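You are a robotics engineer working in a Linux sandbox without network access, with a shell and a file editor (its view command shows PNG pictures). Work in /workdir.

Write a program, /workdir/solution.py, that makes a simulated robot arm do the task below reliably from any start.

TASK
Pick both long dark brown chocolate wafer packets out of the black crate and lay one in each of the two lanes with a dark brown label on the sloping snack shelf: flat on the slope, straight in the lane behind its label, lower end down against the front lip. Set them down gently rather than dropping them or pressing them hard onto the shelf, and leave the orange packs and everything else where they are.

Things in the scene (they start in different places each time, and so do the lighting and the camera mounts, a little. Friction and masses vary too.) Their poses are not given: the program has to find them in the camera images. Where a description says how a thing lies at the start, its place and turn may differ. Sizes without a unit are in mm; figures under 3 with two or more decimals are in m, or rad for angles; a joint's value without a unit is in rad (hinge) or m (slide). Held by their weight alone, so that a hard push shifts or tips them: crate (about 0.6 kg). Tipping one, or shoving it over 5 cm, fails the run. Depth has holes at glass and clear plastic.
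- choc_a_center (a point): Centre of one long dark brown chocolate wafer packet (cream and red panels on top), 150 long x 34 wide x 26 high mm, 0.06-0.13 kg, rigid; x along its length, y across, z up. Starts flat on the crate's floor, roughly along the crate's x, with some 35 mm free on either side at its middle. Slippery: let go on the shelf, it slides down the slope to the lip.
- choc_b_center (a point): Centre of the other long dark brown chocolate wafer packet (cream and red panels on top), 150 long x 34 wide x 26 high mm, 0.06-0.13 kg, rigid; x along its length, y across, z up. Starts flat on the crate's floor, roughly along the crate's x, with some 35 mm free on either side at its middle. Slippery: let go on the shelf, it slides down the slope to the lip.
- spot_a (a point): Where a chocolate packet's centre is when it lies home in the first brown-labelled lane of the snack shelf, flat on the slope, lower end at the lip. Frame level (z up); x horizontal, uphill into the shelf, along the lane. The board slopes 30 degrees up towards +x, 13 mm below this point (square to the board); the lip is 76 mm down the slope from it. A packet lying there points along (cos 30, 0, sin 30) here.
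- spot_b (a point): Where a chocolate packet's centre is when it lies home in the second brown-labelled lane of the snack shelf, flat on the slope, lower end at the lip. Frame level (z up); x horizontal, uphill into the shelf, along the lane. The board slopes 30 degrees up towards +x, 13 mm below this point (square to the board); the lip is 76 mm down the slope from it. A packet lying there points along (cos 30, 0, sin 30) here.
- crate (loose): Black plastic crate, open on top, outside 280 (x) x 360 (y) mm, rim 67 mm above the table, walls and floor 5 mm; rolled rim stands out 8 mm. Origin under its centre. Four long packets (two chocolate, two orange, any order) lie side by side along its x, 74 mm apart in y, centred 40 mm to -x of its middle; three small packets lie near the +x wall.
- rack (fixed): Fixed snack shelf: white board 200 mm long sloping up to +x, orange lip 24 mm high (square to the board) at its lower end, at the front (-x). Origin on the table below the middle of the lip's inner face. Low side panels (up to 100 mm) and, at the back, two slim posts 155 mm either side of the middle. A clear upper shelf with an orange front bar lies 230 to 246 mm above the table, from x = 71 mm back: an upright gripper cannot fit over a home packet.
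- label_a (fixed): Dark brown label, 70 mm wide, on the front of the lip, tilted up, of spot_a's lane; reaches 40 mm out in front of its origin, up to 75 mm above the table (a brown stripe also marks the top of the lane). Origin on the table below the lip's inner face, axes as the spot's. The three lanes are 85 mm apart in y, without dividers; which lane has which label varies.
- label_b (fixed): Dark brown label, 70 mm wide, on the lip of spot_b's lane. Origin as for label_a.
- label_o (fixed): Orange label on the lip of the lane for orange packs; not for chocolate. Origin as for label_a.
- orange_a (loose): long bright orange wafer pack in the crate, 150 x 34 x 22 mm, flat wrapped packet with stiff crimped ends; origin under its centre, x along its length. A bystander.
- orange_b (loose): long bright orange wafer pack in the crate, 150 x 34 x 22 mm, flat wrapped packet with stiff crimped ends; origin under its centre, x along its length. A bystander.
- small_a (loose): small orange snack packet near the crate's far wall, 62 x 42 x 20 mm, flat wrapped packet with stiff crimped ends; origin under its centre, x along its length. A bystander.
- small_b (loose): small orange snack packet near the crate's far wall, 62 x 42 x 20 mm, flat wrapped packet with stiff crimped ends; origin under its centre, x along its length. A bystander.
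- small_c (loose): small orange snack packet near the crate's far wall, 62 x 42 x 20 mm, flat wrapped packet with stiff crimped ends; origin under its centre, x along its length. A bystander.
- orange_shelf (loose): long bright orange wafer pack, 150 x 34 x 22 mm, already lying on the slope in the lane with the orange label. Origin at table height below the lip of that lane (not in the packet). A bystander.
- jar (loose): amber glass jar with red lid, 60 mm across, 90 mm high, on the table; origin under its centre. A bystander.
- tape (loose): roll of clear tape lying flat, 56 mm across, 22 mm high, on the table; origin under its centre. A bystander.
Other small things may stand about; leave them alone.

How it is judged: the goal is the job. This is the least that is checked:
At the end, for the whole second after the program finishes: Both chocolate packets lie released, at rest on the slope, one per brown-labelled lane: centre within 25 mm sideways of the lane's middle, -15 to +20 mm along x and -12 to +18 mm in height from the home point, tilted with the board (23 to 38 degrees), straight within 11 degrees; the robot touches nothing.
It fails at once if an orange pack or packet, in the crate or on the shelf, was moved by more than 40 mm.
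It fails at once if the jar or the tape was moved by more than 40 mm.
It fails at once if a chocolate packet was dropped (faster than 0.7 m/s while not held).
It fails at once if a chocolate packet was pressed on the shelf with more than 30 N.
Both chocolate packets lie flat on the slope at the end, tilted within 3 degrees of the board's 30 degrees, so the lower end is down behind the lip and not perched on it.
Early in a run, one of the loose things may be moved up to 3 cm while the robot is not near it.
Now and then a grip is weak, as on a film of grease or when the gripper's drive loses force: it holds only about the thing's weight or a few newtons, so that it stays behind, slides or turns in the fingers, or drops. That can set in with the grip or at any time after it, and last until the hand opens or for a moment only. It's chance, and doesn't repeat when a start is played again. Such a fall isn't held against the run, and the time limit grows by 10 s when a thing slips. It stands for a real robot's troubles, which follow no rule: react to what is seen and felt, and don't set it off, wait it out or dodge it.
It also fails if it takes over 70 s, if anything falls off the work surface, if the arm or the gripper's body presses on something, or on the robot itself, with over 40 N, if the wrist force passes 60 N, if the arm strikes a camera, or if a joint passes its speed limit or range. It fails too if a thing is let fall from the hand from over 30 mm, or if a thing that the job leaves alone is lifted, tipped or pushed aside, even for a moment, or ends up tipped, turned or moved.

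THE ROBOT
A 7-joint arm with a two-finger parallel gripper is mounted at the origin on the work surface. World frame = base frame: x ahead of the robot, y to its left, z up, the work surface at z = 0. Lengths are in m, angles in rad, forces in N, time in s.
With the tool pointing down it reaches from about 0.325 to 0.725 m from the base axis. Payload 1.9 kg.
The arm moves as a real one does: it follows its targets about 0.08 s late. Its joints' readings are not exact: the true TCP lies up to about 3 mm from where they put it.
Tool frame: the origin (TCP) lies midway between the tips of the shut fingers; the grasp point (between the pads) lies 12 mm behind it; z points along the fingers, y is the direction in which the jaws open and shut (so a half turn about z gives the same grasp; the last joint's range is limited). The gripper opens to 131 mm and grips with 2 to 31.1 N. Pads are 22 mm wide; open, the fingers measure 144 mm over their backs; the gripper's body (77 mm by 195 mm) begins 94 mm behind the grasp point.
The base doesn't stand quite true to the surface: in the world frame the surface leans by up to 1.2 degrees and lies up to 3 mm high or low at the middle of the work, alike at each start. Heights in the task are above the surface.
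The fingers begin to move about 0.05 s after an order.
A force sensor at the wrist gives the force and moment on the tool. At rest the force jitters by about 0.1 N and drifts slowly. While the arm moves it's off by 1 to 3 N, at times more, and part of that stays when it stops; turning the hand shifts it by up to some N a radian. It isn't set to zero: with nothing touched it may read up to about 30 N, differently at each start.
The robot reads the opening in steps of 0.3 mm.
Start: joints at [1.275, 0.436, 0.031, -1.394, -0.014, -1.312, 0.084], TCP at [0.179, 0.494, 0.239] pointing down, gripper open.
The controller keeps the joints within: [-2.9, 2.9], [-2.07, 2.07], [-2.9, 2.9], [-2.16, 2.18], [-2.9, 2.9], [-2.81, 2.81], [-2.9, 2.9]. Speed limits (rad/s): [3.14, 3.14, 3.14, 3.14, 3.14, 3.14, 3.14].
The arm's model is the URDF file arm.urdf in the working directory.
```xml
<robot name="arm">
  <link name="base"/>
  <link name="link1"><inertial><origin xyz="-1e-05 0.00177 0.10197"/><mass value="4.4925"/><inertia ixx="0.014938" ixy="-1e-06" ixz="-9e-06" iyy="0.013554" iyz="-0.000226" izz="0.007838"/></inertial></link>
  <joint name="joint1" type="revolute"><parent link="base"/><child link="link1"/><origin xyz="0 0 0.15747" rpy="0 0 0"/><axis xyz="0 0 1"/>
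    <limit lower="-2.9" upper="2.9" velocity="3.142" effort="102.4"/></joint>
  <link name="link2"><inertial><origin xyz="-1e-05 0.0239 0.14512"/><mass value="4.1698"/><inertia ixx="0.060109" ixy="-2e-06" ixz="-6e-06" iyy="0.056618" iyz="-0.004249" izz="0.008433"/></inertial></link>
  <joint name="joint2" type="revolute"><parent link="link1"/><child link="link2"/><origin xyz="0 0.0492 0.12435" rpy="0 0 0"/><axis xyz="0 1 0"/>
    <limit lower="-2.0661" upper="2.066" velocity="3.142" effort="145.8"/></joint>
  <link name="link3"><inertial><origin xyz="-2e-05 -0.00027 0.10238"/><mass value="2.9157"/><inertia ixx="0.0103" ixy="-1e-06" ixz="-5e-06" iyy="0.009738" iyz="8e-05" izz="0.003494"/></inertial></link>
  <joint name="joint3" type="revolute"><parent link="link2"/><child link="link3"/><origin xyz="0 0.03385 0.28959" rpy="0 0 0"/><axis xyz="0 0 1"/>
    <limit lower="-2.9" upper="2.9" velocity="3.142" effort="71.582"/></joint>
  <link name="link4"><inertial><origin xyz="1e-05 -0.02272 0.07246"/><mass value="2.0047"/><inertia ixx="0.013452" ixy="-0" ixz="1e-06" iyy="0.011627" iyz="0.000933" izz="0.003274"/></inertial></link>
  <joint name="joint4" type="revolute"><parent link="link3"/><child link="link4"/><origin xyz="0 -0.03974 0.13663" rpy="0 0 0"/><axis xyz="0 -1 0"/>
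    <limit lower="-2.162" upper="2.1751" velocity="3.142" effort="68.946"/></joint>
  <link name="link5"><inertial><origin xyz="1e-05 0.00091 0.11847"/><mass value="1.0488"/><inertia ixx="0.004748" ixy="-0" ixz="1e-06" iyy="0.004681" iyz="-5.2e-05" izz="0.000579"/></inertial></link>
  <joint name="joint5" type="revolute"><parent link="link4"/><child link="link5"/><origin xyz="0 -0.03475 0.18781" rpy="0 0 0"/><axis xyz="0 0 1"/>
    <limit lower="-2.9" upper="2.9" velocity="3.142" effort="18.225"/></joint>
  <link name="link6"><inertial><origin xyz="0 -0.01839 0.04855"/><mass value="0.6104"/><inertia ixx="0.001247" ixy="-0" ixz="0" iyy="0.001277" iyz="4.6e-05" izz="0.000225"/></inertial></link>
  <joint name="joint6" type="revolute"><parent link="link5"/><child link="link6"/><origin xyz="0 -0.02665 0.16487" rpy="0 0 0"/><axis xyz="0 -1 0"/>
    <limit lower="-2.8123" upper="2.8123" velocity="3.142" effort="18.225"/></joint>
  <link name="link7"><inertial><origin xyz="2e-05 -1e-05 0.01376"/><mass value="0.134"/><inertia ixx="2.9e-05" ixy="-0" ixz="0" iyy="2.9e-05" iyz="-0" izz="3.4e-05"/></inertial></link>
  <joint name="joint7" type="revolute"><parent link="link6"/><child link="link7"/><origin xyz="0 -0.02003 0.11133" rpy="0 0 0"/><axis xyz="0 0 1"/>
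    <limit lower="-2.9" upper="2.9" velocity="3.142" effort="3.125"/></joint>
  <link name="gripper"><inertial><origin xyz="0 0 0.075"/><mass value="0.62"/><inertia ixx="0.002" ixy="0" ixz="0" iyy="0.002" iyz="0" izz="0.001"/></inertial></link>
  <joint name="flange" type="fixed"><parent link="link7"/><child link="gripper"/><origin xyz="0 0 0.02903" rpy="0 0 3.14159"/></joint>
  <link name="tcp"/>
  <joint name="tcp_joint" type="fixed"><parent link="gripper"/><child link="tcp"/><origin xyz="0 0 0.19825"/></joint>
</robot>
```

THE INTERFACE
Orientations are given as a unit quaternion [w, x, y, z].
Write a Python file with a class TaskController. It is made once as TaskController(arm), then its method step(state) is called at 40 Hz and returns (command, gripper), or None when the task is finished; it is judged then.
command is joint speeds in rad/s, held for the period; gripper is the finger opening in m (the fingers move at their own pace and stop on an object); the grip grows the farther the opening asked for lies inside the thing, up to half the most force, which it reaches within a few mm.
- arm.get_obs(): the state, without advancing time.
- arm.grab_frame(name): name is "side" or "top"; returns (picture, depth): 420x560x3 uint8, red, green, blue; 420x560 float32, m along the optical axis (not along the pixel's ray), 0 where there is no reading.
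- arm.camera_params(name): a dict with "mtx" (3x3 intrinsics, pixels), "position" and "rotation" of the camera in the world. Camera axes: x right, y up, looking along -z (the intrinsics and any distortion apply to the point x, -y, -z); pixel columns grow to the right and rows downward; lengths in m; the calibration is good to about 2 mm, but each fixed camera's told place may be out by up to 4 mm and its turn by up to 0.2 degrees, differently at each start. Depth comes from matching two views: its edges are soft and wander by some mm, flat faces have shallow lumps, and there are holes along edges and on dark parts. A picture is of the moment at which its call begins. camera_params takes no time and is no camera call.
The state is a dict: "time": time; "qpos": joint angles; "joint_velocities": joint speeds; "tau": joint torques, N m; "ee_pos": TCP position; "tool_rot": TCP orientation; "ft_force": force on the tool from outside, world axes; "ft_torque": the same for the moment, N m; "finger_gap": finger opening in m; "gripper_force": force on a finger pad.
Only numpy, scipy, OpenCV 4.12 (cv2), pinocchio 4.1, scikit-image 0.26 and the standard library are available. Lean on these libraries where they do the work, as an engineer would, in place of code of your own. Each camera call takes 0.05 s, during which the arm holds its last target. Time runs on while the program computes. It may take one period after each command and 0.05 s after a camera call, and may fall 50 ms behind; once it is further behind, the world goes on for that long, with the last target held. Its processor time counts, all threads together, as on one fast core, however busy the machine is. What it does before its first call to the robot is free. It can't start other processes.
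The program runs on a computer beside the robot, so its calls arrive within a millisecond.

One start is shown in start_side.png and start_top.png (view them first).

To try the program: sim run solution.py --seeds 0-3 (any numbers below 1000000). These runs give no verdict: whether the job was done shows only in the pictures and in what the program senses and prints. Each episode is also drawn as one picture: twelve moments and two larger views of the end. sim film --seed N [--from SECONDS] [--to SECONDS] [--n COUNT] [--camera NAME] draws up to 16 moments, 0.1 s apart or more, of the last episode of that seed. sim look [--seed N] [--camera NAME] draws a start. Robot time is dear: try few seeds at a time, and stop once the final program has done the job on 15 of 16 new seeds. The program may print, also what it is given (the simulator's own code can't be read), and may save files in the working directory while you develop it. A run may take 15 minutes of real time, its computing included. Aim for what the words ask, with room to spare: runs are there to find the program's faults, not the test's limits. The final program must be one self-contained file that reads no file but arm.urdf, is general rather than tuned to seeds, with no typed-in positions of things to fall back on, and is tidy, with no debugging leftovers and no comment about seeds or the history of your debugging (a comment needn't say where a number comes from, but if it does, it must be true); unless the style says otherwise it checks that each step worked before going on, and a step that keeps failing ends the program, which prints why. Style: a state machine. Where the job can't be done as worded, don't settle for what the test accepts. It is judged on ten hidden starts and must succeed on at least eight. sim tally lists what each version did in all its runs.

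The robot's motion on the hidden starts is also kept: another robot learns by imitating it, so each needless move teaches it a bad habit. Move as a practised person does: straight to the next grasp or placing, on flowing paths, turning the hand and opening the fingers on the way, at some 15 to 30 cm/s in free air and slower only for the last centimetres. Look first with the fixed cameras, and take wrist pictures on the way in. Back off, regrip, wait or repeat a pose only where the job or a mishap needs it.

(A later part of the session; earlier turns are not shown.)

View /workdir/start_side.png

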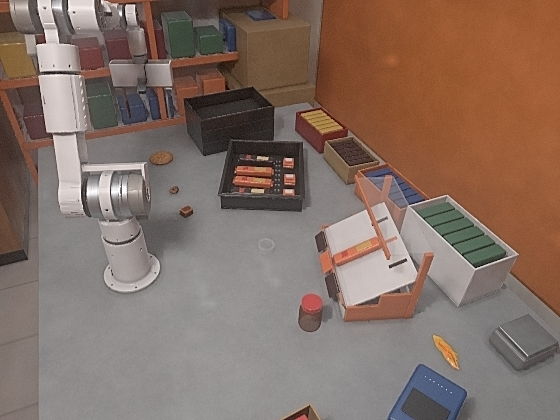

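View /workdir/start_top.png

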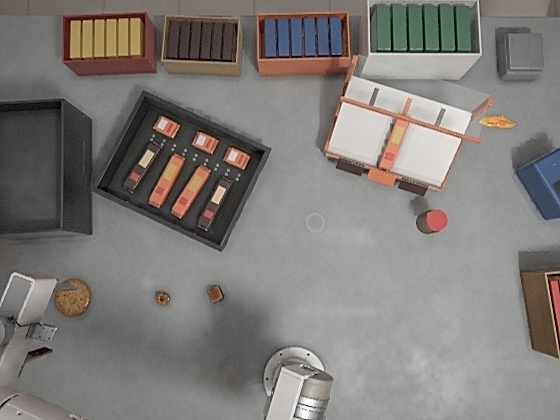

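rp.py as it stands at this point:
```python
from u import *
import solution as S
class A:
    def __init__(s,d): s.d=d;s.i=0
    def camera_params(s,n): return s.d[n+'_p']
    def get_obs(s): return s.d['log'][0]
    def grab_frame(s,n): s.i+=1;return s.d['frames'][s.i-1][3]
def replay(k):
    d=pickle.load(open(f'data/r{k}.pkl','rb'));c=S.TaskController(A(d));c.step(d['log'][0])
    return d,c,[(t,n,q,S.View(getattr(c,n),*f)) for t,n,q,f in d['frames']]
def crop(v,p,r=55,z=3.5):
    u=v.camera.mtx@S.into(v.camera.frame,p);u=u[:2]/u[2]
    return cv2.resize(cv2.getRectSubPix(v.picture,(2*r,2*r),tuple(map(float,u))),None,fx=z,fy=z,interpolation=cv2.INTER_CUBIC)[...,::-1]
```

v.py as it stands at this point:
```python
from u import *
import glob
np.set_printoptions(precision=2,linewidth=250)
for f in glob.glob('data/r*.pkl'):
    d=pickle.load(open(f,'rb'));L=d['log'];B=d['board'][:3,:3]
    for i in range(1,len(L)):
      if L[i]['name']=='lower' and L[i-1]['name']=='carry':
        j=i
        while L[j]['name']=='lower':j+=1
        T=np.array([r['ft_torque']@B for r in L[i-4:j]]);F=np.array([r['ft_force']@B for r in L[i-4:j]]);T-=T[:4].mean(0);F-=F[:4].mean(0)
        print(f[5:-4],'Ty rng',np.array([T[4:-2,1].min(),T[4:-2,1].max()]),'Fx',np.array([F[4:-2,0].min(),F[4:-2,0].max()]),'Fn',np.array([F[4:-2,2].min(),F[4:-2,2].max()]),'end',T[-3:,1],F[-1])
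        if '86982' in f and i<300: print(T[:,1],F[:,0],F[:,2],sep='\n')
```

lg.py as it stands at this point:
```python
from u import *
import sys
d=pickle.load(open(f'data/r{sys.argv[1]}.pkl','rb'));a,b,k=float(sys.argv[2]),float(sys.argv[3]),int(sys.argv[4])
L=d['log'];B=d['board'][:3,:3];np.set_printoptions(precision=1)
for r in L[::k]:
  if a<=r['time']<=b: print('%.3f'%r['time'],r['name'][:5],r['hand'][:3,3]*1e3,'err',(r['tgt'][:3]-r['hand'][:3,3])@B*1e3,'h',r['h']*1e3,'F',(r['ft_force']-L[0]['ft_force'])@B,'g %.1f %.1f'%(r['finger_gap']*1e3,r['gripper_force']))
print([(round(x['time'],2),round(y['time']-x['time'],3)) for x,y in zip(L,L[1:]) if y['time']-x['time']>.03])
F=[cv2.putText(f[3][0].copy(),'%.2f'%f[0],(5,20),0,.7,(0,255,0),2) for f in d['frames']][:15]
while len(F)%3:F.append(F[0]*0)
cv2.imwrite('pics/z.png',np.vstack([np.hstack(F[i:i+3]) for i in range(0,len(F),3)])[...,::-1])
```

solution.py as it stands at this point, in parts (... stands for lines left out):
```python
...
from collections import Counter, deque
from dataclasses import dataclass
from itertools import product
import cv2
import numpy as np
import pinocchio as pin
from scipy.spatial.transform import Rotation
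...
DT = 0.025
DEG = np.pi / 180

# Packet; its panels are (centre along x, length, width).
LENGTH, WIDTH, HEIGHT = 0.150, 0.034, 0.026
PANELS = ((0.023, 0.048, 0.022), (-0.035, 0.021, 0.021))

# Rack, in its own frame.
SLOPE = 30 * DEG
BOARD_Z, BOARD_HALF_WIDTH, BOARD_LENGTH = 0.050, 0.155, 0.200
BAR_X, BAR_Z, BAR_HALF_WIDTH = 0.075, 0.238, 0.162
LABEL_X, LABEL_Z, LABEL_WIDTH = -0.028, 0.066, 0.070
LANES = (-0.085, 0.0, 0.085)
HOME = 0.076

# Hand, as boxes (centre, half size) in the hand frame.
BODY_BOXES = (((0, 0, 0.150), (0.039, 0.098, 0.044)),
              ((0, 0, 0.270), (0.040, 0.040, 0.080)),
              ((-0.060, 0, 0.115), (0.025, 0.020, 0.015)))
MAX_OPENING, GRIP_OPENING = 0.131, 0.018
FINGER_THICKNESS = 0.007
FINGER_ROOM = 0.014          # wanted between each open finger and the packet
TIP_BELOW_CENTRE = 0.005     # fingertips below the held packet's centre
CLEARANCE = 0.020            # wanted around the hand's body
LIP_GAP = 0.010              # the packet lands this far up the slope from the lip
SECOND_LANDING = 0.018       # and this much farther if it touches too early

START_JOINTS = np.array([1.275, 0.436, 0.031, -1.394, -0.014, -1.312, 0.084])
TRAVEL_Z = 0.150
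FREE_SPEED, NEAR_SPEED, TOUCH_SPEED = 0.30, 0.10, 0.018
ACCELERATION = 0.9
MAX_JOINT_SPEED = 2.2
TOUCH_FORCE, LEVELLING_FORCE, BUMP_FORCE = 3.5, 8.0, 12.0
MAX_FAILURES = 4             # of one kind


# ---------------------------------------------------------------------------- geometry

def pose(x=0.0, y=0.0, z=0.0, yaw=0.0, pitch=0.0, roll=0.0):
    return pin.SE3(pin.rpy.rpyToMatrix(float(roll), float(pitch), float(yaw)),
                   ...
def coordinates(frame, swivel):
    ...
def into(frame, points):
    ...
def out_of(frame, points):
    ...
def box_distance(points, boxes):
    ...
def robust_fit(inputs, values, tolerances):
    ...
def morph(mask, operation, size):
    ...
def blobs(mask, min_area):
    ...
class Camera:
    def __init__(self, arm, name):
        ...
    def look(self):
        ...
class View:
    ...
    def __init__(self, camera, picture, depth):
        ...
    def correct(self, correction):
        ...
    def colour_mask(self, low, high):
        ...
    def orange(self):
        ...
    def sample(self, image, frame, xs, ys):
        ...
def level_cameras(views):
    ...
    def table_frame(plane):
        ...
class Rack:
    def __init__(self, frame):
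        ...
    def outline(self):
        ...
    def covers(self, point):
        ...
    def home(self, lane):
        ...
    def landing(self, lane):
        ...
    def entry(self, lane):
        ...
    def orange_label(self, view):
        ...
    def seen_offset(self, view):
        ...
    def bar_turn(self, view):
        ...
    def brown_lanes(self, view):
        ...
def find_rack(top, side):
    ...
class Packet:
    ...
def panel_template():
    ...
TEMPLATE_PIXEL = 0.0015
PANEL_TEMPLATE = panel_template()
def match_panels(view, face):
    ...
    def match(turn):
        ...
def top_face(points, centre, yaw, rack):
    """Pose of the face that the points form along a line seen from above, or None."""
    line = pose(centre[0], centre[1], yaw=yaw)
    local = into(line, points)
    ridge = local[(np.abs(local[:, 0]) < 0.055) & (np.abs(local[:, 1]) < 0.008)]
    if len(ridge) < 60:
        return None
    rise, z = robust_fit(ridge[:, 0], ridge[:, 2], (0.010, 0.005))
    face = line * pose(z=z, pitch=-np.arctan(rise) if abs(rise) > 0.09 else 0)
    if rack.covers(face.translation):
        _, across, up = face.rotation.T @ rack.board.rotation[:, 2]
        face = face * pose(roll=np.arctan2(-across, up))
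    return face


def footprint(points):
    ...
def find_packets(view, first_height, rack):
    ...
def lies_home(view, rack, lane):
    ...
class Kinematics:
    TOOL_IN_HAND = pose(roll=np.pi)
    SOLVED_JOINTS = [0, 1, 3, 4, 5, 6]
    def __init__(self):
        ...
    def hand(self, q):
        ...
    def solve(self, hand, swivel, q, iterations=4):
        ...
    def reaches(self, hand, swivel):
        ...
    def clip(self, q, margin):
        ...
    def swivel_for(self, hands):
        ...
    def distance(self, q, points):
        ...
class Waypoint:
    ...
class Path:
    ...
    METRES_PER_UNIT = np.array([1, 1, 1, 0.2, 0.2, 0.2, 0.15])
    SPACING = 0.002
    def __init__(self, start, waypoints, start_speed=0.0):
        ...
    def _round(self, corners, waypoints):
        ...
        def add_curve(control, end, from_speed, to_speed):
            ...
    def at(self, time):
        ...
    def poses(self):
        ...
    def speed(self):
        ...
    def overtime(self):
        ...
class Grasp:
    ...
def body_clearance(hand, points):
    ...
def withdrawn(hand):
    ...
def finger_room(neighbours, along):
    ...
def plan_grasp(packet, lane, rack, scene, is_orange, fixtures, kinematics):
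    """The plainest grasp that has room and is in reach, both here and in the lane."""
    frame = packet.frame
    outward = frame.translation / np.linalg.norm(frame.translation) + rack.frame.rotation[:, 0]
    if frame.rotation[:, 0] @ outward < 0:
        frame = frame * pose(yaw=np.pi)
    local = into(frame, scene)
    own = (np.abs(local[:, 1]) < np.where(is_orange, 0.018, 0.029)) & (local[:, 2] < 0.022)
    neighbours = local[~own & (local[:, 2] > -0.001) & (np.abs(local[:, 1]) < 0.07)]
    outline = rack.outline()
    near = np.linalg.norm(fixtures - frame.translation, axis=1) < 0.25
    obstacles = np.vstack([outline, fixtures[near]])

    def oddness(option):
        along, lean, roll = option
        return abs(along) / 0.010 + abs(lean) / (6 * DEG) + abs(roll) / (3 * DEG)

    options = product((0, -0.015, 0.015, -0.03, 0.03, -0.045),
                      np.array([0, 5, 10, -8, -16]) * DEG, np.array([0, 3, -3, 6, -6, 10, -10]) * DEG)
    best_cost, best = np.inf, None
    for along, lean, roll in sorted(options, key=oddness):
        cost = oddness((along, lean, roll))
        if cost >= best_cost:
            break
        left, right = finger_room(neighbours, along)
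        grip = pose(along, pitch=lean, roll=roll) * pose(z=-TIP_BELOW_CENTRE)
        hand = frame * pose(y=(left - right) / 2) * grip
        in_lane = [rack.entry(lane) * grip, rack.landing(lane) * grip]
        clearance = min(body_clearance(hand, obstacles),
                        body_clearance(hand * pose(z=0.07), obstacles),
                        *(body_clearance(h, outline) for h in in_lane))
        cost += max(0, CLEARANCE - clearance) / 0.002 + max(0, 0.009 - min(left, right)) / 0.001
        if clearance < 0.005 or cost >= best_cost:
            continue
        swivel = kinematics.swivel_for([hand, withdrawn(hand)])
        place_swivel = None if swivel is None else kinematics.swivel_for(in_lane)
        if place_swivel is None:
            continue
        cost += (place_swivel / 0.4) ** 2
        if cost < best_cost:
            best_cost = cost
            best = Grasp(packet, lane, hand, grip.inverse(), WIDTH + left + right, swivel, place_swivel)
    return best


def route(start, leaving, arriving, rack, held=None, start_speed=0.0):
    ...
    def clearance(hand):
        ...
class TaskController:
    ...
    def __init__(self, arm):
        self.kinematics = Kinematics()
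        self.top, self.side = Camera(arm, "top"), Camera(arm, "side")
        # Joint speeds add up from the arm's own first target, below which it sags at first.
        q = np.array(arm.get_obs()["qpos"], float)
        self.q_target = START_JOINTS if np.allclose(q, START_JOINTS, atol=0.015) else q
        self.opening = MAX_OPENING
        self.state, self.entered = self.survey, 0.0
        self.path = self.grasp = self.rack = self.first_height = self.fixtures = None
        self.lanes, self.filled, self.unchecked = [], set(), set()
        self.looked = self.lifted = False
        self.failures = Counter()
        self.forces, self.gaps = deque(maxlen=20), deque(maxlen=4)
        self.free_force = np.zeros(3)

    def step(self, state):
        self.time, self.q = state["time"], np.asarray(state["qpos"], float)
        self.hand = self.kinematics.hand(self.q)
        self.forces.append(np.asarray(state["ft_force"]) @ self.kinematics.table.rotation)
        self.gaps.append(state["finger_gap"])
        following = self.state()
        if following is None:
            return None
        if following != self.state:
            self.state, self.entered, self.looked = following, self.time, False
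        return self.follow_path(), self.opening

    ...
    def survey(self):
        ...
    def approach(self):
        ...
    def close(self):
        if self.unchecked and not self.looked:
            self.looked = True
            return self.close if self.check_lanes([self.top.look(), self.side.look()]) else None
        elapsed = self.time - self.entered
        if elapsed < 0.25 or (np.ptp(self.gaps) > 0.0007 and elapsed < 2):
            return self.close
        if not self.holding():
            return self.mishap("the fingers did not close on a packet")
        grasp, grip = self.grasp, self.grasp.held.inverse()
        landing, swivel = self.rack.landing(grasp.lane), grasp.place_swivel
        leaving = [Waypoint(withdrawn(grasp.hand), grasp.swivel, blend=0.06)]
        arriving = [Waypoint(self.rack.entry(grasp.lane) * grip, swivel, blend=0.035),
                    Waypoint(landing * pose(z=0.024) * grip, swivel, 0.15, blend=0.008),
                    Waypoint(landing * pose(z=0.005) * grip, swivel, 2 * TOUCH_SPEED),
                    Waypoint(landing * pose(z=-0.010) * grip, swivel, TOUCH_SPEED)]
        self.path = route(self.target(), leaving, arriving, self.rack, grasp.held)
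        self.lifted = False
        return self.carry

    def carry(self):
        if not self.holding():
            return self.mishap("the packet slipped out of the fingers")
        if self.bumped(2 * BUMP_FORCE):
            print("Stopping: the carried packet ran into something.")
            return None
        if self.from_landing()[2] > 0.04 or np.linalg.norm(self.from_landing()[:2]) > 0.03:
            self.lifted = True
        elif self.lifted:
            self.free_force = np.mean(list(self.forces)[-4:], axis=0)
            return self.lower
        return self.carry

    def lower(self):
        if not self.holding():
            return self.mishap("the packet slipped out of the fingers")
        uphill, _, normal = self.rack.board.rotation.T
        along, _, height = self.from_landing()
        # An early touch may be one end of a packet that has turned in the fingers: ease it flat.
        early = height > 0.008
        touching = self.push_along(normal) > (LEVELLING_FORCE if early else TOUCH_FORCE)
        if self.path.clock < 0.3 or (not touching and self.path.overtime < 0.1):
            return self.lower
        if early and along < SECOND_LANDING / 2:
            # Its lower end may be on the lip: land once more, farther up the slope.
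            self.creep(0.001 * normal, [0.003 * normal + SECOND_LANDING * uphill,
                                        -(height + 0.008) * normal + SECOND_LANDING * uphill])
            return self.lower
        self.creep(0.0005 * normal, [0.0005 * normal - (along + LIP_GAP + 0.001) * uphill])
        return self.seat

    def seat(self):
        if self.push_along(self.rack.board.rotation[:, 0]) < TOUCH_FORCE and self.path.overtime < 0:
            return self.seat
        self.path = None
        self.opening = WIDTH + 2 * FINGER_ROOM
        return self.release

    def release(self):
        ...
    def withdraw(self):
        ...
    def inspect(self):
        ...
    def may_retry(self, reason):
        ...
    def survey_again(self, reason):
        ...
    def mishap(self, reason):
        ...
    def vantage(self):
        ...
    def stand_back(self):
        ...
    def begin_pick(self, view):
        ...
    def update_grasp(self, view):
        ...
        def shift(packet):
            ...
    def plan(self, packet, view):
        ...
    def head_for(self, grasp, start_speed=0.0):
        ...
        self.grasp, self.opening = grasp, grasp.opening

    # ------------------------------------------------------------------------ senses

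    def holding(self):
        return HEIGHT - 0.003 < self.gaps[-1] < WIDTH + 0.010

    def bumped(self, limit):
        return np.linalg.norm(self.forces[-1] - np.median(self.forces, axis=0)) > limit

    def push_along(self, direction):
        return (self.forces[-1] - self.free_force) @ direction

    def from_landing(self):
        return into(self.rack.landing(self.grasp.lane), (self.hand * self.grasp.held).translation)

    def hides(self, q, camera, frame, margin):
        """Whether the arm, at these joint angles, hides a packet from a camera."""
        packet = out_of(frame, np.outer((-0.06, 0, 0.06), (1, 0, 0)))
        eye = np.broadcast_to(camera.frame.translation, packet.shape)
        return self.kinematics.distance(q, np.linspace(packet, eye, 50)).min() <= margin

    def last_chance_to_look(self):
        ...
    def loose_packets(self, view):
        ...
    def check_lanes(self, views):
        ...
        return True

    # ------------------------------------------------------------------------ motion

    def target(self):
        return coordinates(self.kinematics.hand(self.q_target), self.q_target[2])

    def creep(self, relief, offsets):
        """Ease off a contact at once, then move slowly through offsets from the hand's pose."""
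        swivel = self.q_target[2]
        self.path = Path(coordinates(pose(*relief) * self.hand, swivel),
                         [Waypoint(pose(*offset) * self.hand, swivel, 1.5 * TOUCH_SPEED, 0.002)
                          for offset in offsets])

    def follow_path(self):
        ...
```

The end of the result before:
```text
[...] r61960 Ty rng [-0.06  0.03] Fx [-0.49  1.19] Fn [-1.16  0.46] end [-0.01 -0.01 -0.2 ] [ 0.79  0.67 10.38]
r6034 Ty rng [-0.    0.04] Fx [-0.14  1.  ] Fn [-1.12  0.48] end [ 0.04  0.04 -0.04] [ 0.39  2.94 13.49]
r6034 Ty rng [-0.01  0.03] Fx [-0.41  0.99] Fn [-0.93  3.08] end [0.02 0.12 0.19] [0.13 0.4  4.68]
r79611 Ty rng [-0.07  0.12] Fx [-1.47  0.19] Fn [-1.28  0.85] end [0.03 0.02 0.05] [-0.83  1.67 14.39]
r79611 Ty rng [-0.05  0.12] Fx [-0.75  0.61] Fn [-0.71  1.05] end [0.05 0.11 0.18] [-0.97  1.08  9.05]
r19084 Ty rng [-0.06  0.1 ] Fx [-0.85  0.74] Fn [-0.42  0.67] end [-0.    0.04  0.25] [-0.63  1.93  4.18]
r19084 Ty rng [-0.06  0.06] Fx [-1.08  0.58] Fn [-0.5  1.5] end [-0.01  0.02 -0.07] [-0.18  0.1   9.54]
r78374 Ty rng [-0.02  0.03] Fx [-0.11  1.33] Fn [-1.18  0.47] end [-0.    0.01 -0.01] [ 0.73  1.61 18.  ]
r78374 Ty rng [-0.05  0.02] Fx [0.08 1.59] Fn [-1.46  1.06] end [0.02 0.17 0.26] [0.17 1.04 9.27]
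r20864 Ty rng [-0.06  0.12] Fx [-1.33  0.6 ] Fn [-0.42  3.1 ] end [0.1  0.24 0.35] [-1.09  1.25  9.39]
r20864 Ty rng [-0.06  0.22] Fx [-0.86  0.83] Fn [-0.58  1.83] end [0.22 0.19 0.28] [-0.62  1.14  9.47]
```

```bash
cd /workdir; python - <<'E'
s=open('solution.py').read()
def R(a,b):
    global s
    assert s.count(a)==1,a
    s=s.replace(a,b)
def B(a,b,c):
    global s
    i=s.index(a);j=s.index(b,i);s=s[:i]+c+s[j:]
R("FREE_SPEED, NEAR_SPEED, TOUCH_SPEED = 0.30, 0.10, 0.018","FREE_SPEED, NEAR_SPEED, CREEP_SPEED, TOUCH_SPEED = 0.30, 0.10, 0.027, 0.015")
R("2 * TOUCH_SPEED","CREEP_SPEED");R("1.5 * TOUCH_SPEED","CREEP_SPEED");R("pose(z=0.024)","pose(z=0.020)")
R("MAX_FAILURES =","FIRM_GRIP, LIP_MOMENT = 5.0, 0.09\nMAX_FAILURES =")
R("TIP_BELOW_CENTRE = 0.005","TIP_BELOW_CENTRE = 0.004")
R("\n# Rack, in its","CRATE_FLOOR = 0.005\n\n# Rack, in its")
R('''    face = line * pose(z=z, pitch=-np.arctan(rise) if abs(rise) > 0.09 else 0)
''','''    if z < CRATE_FLOOR + HEIGHT + 0.005:    # it lies flat, and its size is surer than the depth
        rise, z = 0.0, CRATE_FLOOR + HEIGHT
    face = line * pose(z=z, pitch=-np.arctan(rise))
''')
R('''self.forces, self.gaps = deque''','''self.wrenches, self.gaps = deque''')
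R("self.free_force = np.zeros(3)","self.free_wrench = np.zeros((2, 3))")
R('''        self.forces.append(np.asarray(state["ft_force"]) @ self.kinematics.table.rotation)
''','''        wrench = np.array([state["ft_force"], state["ft_torque"]])
        self.wrenches.append(wrench @ self.kinematics.table.rotation)
        self.grip_force = state["gripper_force"]
''')
R("self.free_force = np.mean(list(self.forces)[-4:], axis=0)","self.free_wrench = np.mean(list(self.wrenches)[-8:], axis=0)")
B("    def bumped","    def from_landing",'''    def bumped(self, limit):
        force, _ = self.wrenches[-1] - np.median(self.wrenches, axis=0)
        return np.linalg.norm(force) > limit

    def contact(self, periods=1):
        """Force and moment added since the packet hung free, in the board's axes."""
        wrench = np.mean(list(self.wrenches)[-periods:], axis=0)
        return (wrench - self.free_wrench) @ self.rack.board.rotation

''')
B("        # An early touch may","    def seat",'''        # An early touch may be one end of a packet that has turned in the fingers: ease it flat.
        early = height > 0.008
        force, _ = self.contact()
        touching = force[2] > (LEVELLING_FORCE if early else TOUCH_FORCE)
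        steady_force, steady_moment = self.contact(periods=6)
        lower_end_caught = steady_moment[1] > LIP_MOMENT and steady_force[2] > 0.8
        if self.path.clock < 0.3:
            return self.lower
        if early and (touching or lower_end_caught) and not self.moved_uphill:
            self.moved_uphill = True
            self.creep(0.001 * normal, [0.002 * normal + SECOND_LANDING * uphill,
                                        -(height + 0.008) * normal + SECOND_LANDING * uphill],
                       TOUCH_SPEED)
            return self.lower
        if not touching and self.path.overtime < 0.1:
            return self.lower
        self.creep(0.0005 * normal, [0.0005 * normal - (along + LIP_GAP + 0.001) * uphill],
                   CREEP_SPEED)
        return self.seat

''')
R("        if self.push_along(self.rack.board.rotation[:, 0]) < TOUCH_FORCE and","        force, _ = self.contact()\n        if force[0] < TOUCH_FORCE and")
R("def creep(self, relief, offsets)","def creep(self, relief, offsets, speed)");R("swivel, CREEP_SPEED, 0.002","swivel, speed, 0.002")
R("self.looked = self.lifted = False","self.looked = self.lifted = self.moved_uphill = False")
R("        self.lifted = False\n","        self.lifted = self.moved_uphill = False\n")
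R('''        grasp, grip = self.grasp, self''','''        if self.grip_force < FIRM_GRIP:
            if elapsed < 0.5:
                return self.close
            self.opening = self.grasp.opening
            return self.reopen if self.may_retry("the grip is weak") else None
        if self.gaps[-1] < (WIDTH + HEIGHT) / 2:
            print("Warning: this packet has fallen on its narrow side and will be laid that way.")
        grasp, grip = self.grasp, self''')
R("    def carry(self):",'''    def reopen(self):
        if self.gaps[-1] < self.opening - 0.002 and self.time - self.entered < 1:
            return self.reopen
        self.opening = GRIP_OPENING
        return self.close

    def carry(self):''')
R("(0, -0.015, 0.015, -0.03, 0.03, -0.045),\n                      np.array([0, 5, 10, -8, -16]) * DEG, np.array([0, 3, -3, 6, -6, 10, -10]) * DEG)","(0, -0.015, 0.015, -0.03, 0.03, -0.045, -0.055),\n                      np.array([0, 5, 10, -8, -16]) * DEG,\n                      np.array([0, 3, -3, 6, -6, 10, -10]) * DEG)")
R("np.where(is_orange, 0.018, 0.029)","np.where(is_orange, 0.019, 0.029)")
open('solution.py','w').write(s)
E
(cat solution.py wrap.txt fault.txt; echo "MODES={60055:'off',60338:0.75,3287:-1.75,34871:-1.95,19084:1.05}") > dev.py; sim run dev.py --seeds 5-9
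```

```text
seed 5: ran (19.8 s)
  peaks (forces smoothed over 0.04 s; joint_speed as a share of its limit): {'wrist_N': 13.56, 'joint_speed': 0.4}
  printed:
      t=0.00 head_for [ 0.61   0.335  0.014 -0.115  0.     0.     0.   ] lane 0.085 open 0.062 [ 0. -0.  0.] True
      t=6.40 head_for [ 0.584  0.193  0.014 -0.06   0.     0.     0.   ] lane 0.0 open 0.062 [ 0. -0.  0.] True
    Retrying: a packet does not lie home in its lane.
      t=13.53 head_for [ 0.59  -0.068  0.099 -0.242 -0.355 -0.008  0.   ] lane 0.085 open 0.062 [ 0. -0.  0.] True
    Done: both chocolate packets lie in their lanes.
    key 60055 approach@0.1 close@3.0 carry@3.3 lower@5.5 seat@6.0(3,7) release@6.2(3,8) approach@6.5 close@8.7 carry@9.0 lower@11.1 seat@11.9(1,0) release@12.5(-10,1) withdraw@12.7 inspect@13.5 approach@13.7 close@14.8 carry@15.1 lower@15.9 seat@16.9(0,-2) release@17.4(-10,-2) withdraw@17.6 inspect@18.4
seed 6: ran (23.17 s)
  peaks (forces smoothed over 0.04 s; joint_speed as a share of its limit): {'wrist_N': 8.44, 'joint_speed': 0.34}
  printed:
      t=0.00 head_for [ 0.487  0.419  0.014  0.273 -0.     0.     0.   ] lane 0.0 open 0.062 [ 0. -0.  0.] True
      DROP 3.425 [0.48831869 0.40276279 0.14113348]
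    Retrying: the packet slipped out of the fingers.
      t=5.30 head_for [ 0.521  0.274  0.014  0.139 -0.     0.     0.   ] lane 0.0 open 0.061 [ 0. -0.  0.] True
      t=12.22 head_for [ 0.481  0.434  0.014  0.019 -0.     0.105  0.   ] lane -0.085 open 0.059 [ 0. -0.  0.] True
    Done: both chocolate packets lie in their lanes.
    key 60338 approach@0.1 close@2.4 carry@2.7 withdraw@3.9 inspect@5.3 approach@5.4 close@7.7 carry@8.0 lower@10.6 seat@11.5(1,-0) release@12.1(-10,-0) approach@12.3 close@15.8 carry@16.1 lower@19.4 seat@20.3(0,-1) release@20.8(-10,-0) withdraw@21.0 inspect@21.8
seed 7: ran (26.47 s)
  peaks (forces smoothed over 0.04 s; joint_speed as a share of its limit): {'wrist_N': 6.23, 'joint_speed': 0.35}
  printed:
      t=0.00 head_for [ 0.53   0.277  0.014 -0.304  0.     0.     0.   ] lane 0.085 open 0.062 [ 0. -0.  0.] True
      t=1.48 head_for [ 0.529  0.276  0.014 -0.266  0.     0.     0.   ] lane 0.085 open 0.062 [ 0. -0.  0.] True
    Retrying: the packet slipped out of the fingers.
      t=5.50 head_for [ 0.497  0.136  0.014 -0.164  0.     0.     0.   ] lane 0.085 open 0.062 [ 0. -0.  0.] True
      DROP 9.6 [ 0.583569   -0.1559917   0.14821939]
    Retrying: the packet slipped out of the fingers.
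      t=11.45 head_for [ 0.409 -0.136  0.014 -0.294  0.     0.     0.   ] lane 0.085 open 0.062 [ 0. -0.  0.] True
      t=16.50 head_for [ 0.528  0.274  0.014 -0.243  0.     0.     0.   ] lane -0.085 open 0.062 [ 0. -0.  0.] True
    Done: both chocolate packets lie in their lanes.
    key 3287 approach@0.1 close@2.9 carry@3.2 withdraw@3.5 inspect@5.5 approach@5.6 close@7.5 carry@7.8 lower@9.8 withdraw@10.1 inspect@11.4 approach@11.6 close@13.4 carry@13.7 lower@15.2 seat@15.8(0,4) release@16.4(-9,5) approach@16.6 close@19.4 carry@19.7 lower@22.6 seat@23.5(1,-0) release@24.1(-11,0) withdraw@24.3 inspect@25.1
seed 8: ran (22.62 s)
  peaks (forces smoothed over 0.04 s; joint_speed as a share of its limit): {'wrist_N': 4.82, 'joint_speed': 0.7}
  printed:
      t=0.00 head_for [ 0.436  0.229  0.014  0.355 -0.     0.     0.   ] lane 0.0 open 0.062 [ 0. -0.  0.] True
      DROP 5.225 [ 0.44212254 -0.25703386  0.14970121]
    Retrying: the packet slipped out of the fingers.
      t=7.05 head_for [ 0.354 -0.241  0.014 -1.596  0.     0.     0.   ] lane 0.0 open 0.057 [ 0.03 -0.    0.  ] True
      t=7.95 head_for [ 0.353 -0.27   0.014 -1.601  0.     0.     0.   ] lane 0.0 open 0.055 [ 0. -0.  0.] True
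      t=13.00 head_for [ 0.497  0.094  0.014  0.323 -0.     0.     0.   ] lane -0.085 open 0.062 [ 0. -0.  0.] True
    Done: both chocolate packets lie in their lanes.
    key 34871 approach@0.1 close@2.6 carry@2.9 withdraw@5.7 inspect@7.0 approach@7.2 close@9.6 carry@9.8 lower@11.9 seat@12.5(0,5) release@12.8(-3,5) approach@13.1 close@15.9 carry@16.2 lower@18.8 seat@19.7(0,-0) release@20.2(-8,0) withdraw@20.4 inspect@21.2
seed 9: ran (20.85 s)
  peaks (forces smoothed over 0.04 s; joint_speed as a share of its limit): {'wrist_N': 6.14, 'joint_speed': 0.64}
  printed:
      t=0.00 head_for [ 0.535  0.239  0.014 -0.241  0.     0.     0.   ] lane 0.085 open 0.062 [ 0. -0.  0.] True
      DROP 4.25 [0.52512112 0.14608518 0.15212795]
    Retrying: the packet slipped out of the fingers.
      t=5.65 head_for [ 0.567  0.046  0.023 -0.072  0.173  0.     0.   ] lane 0.085 open 0.062 [ 0. -0.  0.] True
      t=6.17 head_for [ 0.568  0.046  0.022 -0.063  0.14   0.     0.   ] lane 0.085 open 0.061 [ 0. -0.  0.] True
      t=11.85 head_for [ 0.481  0.108  0.014 -0.283  0.     0.     0.   ] lane 0.0 open 0.059 [ 0. -0.  0.] True
    Done: both chocolate packets lie in their lanes.
    key 19084 approach@0.1 close@3.0 carry@3.2 withdraw@4.7 inspect@5.7 approach@5.8 close@7.7 carry@8.0 lower@10.1 seat@11.2(1,-5) release@11.7(-6,-4) approach@11.9 close@14.5 carry@14.8 lower@17.1 seat@17.9(1,1) release@18.5(-9,2) withdraw@18.6 inspect@19.4
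seed 5 drawn, picture: /workdir/pics/film_31_5.png
seed 6 drawn, picture: /workdir/pics/film_31_6.png
seed 7 drawn, picture: /workdir/pics/film_31_7.png
seed 8 drawn, picture: /workdir/pics/film_31_8.png
seed 9 drawn, picture: /workdir/pics/film_31_9.png
5 run
```

```bash
cd /workdir; cat > v.py <<'E'
from rp import *
rows=[]
for k,ii,y in((60055,(0,3,4,-1),.1),(60338,(0,2,4,-1),.45),(34871,(0,2,4,-1),.05),(19084,(0,2,4,-1),.3)):
    d,c,F=replay(k);T=[f for f in F if f[1]=='top']
    rows.append(np.hstack([crop(T[i][3],S.out_of(c.rack.frame,np.array([0,y,.05])),95,2.) for i in ii]))
cv2.imwrite('pics/y.png',np.vstack(rows))
d=pickle.load(open('data/r60055.pkl','rb'));B=d['board'][:3,:3];np.set_printoptions(precision=2)
for r in d['log']:
  if 5.1<r['time']<6.25: print(round(r['time'],3),r['name'],r['h']*1e3,r['ft_force']@B,r['ft_torque']@B,round(r['gripper_force'],1))
E
python v.py; python lg.py 3287 3 3.6 2
```

View /workdir/pics/y.png

```text
5.125 carry [-17.83  60.93  70.76] [  6.83 -17.75  -8.87] [-1.41 -0.28  0.34] 15.5
5.15 carry [-16.84  53.72  70.16] [  7.24 -17.62  -9.05] [-1.43 -0.28  0.32] 15.5
5.175 carry [-15.95  46.54  69.57] [  6.99 -19.09  -8.67] [-1.43 -0.26  0.32] 15.5
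5.2 carry [-15.18  39.47  69.02] [  6.4  -19.2   -9.13] [-1.45 -0.24  0.32] 15.5
5.225 carry [-14.41  32.76  68.45] [  5.83 -19.86  -8.59] [-1.48 -0.21  0.28] 15.5
5.25 carry [-13.59  26.6   67.77] [  5.48 -19.33  -8.07] [-1.52 -0.21  0.28] 15.5
5.275 carry [-12.55  21.31  66.79] [  5.35 -19.63  -8.71] [-1.54 -0.19  0.29] 15.5
5.3 carry [-11.39  16.82  65.4 ] [  5.53 -20.25  -9.57] [-1.53 -0.2   0.28] 15.5
5.325 carry [-10.1   12.99  63.73] [  5.98 -19.03  -9.04] [-1.5  -0.18  0.26] 15.5
5.35 carry [-8.69  9.83 61.74] [  5.   -18.46  -8.97] [-1.51 -0.18  0.25] 15.5
5.375 carry [-7.16  7.11 59.37] [  4.86 -18.97  -8.39] [-1.49 -0.17  0.26] 15.5
5.4 carry [-5.57  4.82 56.57] [  5.53 -18.8   -8.74] [-1.5  -0.21  0.23] 15.5
5.425 carry [-4.11  2.86 53.25] [  5.41 -19.17  -8.62] [-1.49 -0.22  0.25] 15.5
5.45 carry [-3.04  1.15 49.49] [  4.93 -19.04  -9.38] [-1.51 -0.22  0.23] 15.5
5.475 carry [-2.14 -0.3  45.39] [  5.48 -19.34  -9.55] [-1.51 -0.19  0.25] 15.5
5.5 carry [-1.26 -1.19 41.1 ] [  5.31 -19.27  -8.86] [-1.52 -0.19  0.23] 15.5
5.525 carry [-0.22 -1.64 36.97] [  5.83 -19.23  -9.6 ] [-1.5  -0.18  0.24] 15.5
5.55 lower [ 0.81 -1.73 33.09] [  5.83 -19.1  -10.2 ] [-1.48 -0.2   0.24] 15.5
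5.575 lower [ 1.92 -1.44 29.55] [  6.45 -18.73 -10.22] [-1.45 -0.21  0.25] 15.5
5.6 lower [ 2.85 -1.12 26.4 ] [  6.58 -18.51 -10.24] [-1.46 -0.24  0.23] 15.5
5.625 lower [ 3.34 -0.94 23.62] [  6.15 -18.66  -8.12] [-1.39 -0.13  0.24] 15.5
5.65 lower [ 3.64 -0.7  21.39] [  5.75 -18.81  -6.94] [-1.39 -0.11  0.22] 15.5
5.675 lower [ 3.72 -0.6  19.55] [  6.46 -19.38  -6.95] [-1.46 -0.13  0.25] 15.5
5.7 lower [ 3.75 -0.56 18.06] [  7.02 -18.99  -6.54] [-1.46 -0.17  0.25] 15.6
5.725 lower [ 3.63 -0.5  16.78] [  7.03 -18.27  -6.18] [-1.44 -0.18  0.23] 15.6
5.75 lower [ 3.39 -0.49 15.64] [  6.86 -18.49  -6.07] [-1.47 -0.17  0.23] 15.6
5.775 lower [ 3.16 -0.43 14.64] [  6.83 -18.81  -5.9 ] [-1.47 -0.16  0.25] 15.6
5.8 lower [ 2.94 -0.31 13.73] [  6.78 -19.4   -5.71] [-1.5  -0.15  0.25] 15.6
5.825 lower [ 2.77 -0.26 12.86] [  7.01 -19.45  -5.41] [-1.49 -0.18  0.26] 15.6
5.85 lower [ 2.71 -0.14 12.04] [  7.67 -19.45  -5.61] [-1.53 -0.26  0.27] 15.6
5.875 lower [ 2.79 -0.08 11.22] [  7.22 -19.58  -5.6 ] [-1.52 -0.27  0.26] 15.6
5.9 lower [ 2.76 -0.07 10.37] [  7.47 -19.36  -5.64] [-1.53 -0.34  0.26] 15.6
5.925 lower [ 2.82 -0.05  9.57] [  7.51 -19.49  -5.89] [-1.54 -0.37  0.26] 15.6
5.95 lower [ 2.81 -0.03  8.74] [  7.7  -19.38  -5.75] [-1.54 -0.44  0.28] 15.6
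5.975 lower [2.82 0.04 7.93] [  8.18 -19.32  -5.97] [-1.56 -0.49  0.28] 15.6
6.0 lower [ 2.83 -0.01  7.39] [  5.1  -17.89  14.26] [-1.09  0.1   0.28] 15.6
6.025 seat [2.87 0.07 7.48] [  5.87 -18.94   5.07] [-1.45 -0.16  0.27] 15.6
6.05 seat [2.89 0.03 7.43] [  4.93 -18.69   7.94] [-1.45  0.14  0.24] 15.6
6.075 seat [2.85 0.01 7.51] [  6.17 -18.98  -1.83] [-1.45 -0.15  0.27] 15.6
6.1 seat [ 2.83 -0.02  7.61] [  6.29 -18.87  -7.4 ] [-1.49 -0.23  0.26] 15.5
6.125 seat [ 2.84 -0.06  7.76] [  6.72 -18.98  -8.4 ] [-1.5  -0.35  0.23] 15.5
6.15 seat [2.81 0.04 7.97] [  6.83 -19.1   -8.71] [-1.51 -0.46  0.25] 15.5
6.175 seat [2.82 0.21 8.05] [  7.38 -19.36  -8.9 ] [-1.53 -0.53  0.25] 15.5
6.2 seat [2.77 0.41 8.08] [  7.89 -19.46  -8.65] [-1.56 -0.69  0.26] 15.5
6.225 seat [2.76 0.51 8.09] [  8.81 -19.48  -8.46] [-1.6  -0.85  0.28] 15.5
3.000 close [529.3 276.3  13.9] err [0.2 0.1 0. ] h [-263.1  407.    52.2] F [ 0.3 -1.  -0.1] g 53.5 0.0
3.050 close [529.1 276.3  13.6] err [0.4 0.1 0.2] h [-263.4  406.9   52. ] F [-0.1 -0.7 -0.3] g 43.9 0.0
3.100 close [529.4 276.5  14.1] err [ 0.1 -0.2 -0.1] h [-263.   407.3   52.3] F [ 0.2 -1.5 -0.7] g 34.0 16.5
3.150 close [529.2 276.4  14. ] err [ 0.2 -0.  -0.1] h [-263.1  407.1   52.3] F [ 0.8 -0.5  2. ] g 34.0 15.4
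3.200 carry [529.4 276.4  14. ] err [ 0.8 -0.1  1.2] h [-263.   407.2   52.3] F [ 0.1 -0.5 -0.3] g 34.0 15.4
3.250 carry [529.3 276.4  14. ] err [ 2.4 -0.1  3.8] h [-263.1  407.1   52.3] F [-0.3 -0.6 -1.5] g 34.0 15.4
3.300 carry [528.5 276.1  14.8] err [5.4 0.5 7.7] h [-263.3  406.5   53.3] F [-0.3 -1.  -1.4] g 34.0 8.5
3.350 carry [527.6 275.8  17.4] err [ 8.6  1.1 11.9] h [-262.5  406.    55.9] F [-0.8 -0.8 -1.5] g 34.0 7.7
3.400 carry [527.7 275.7  23.2] err [10.8  1.1 15.7] h [-259.6  406.    60.9] F [-0.9 -1.2 -0.7] g 34.0 7.6
3.450 carry [528.1 276.   31.8] err [12.3  0.7 19.1] h [-255.   406.4   68.2] F [ 0.  -0.6  0.2] g 31.0 0.0
3.500 carry [528.6 276.5  42.8] err [13.9 -0.2 22.2] h [-249.2  407.    77.6] F [-0.5 -0.5 -0.4] g 22.4 0.0
3.550 withd [528.7 276.7  55.6] err [15.3 -0.9 24. ] h [-242.9  407.3   88.6] F [-0.8  0.5 -0.5] g 19.5 0.0
3.600 withd [528.7 276.8  70. ] err [15.7 -1.4 24.3] h [-235.6  407.3  101.2] F [-1.1  0.4 -0.6] g 24.4 0.0
[(0.0, 0.125), (1.48, 0.075), (5.5, 0.125), (5.78, 0.075), (11.45, 0.125), (11.97, 0.075), (16.5, 0.075), (19.4, 0.125)]
```

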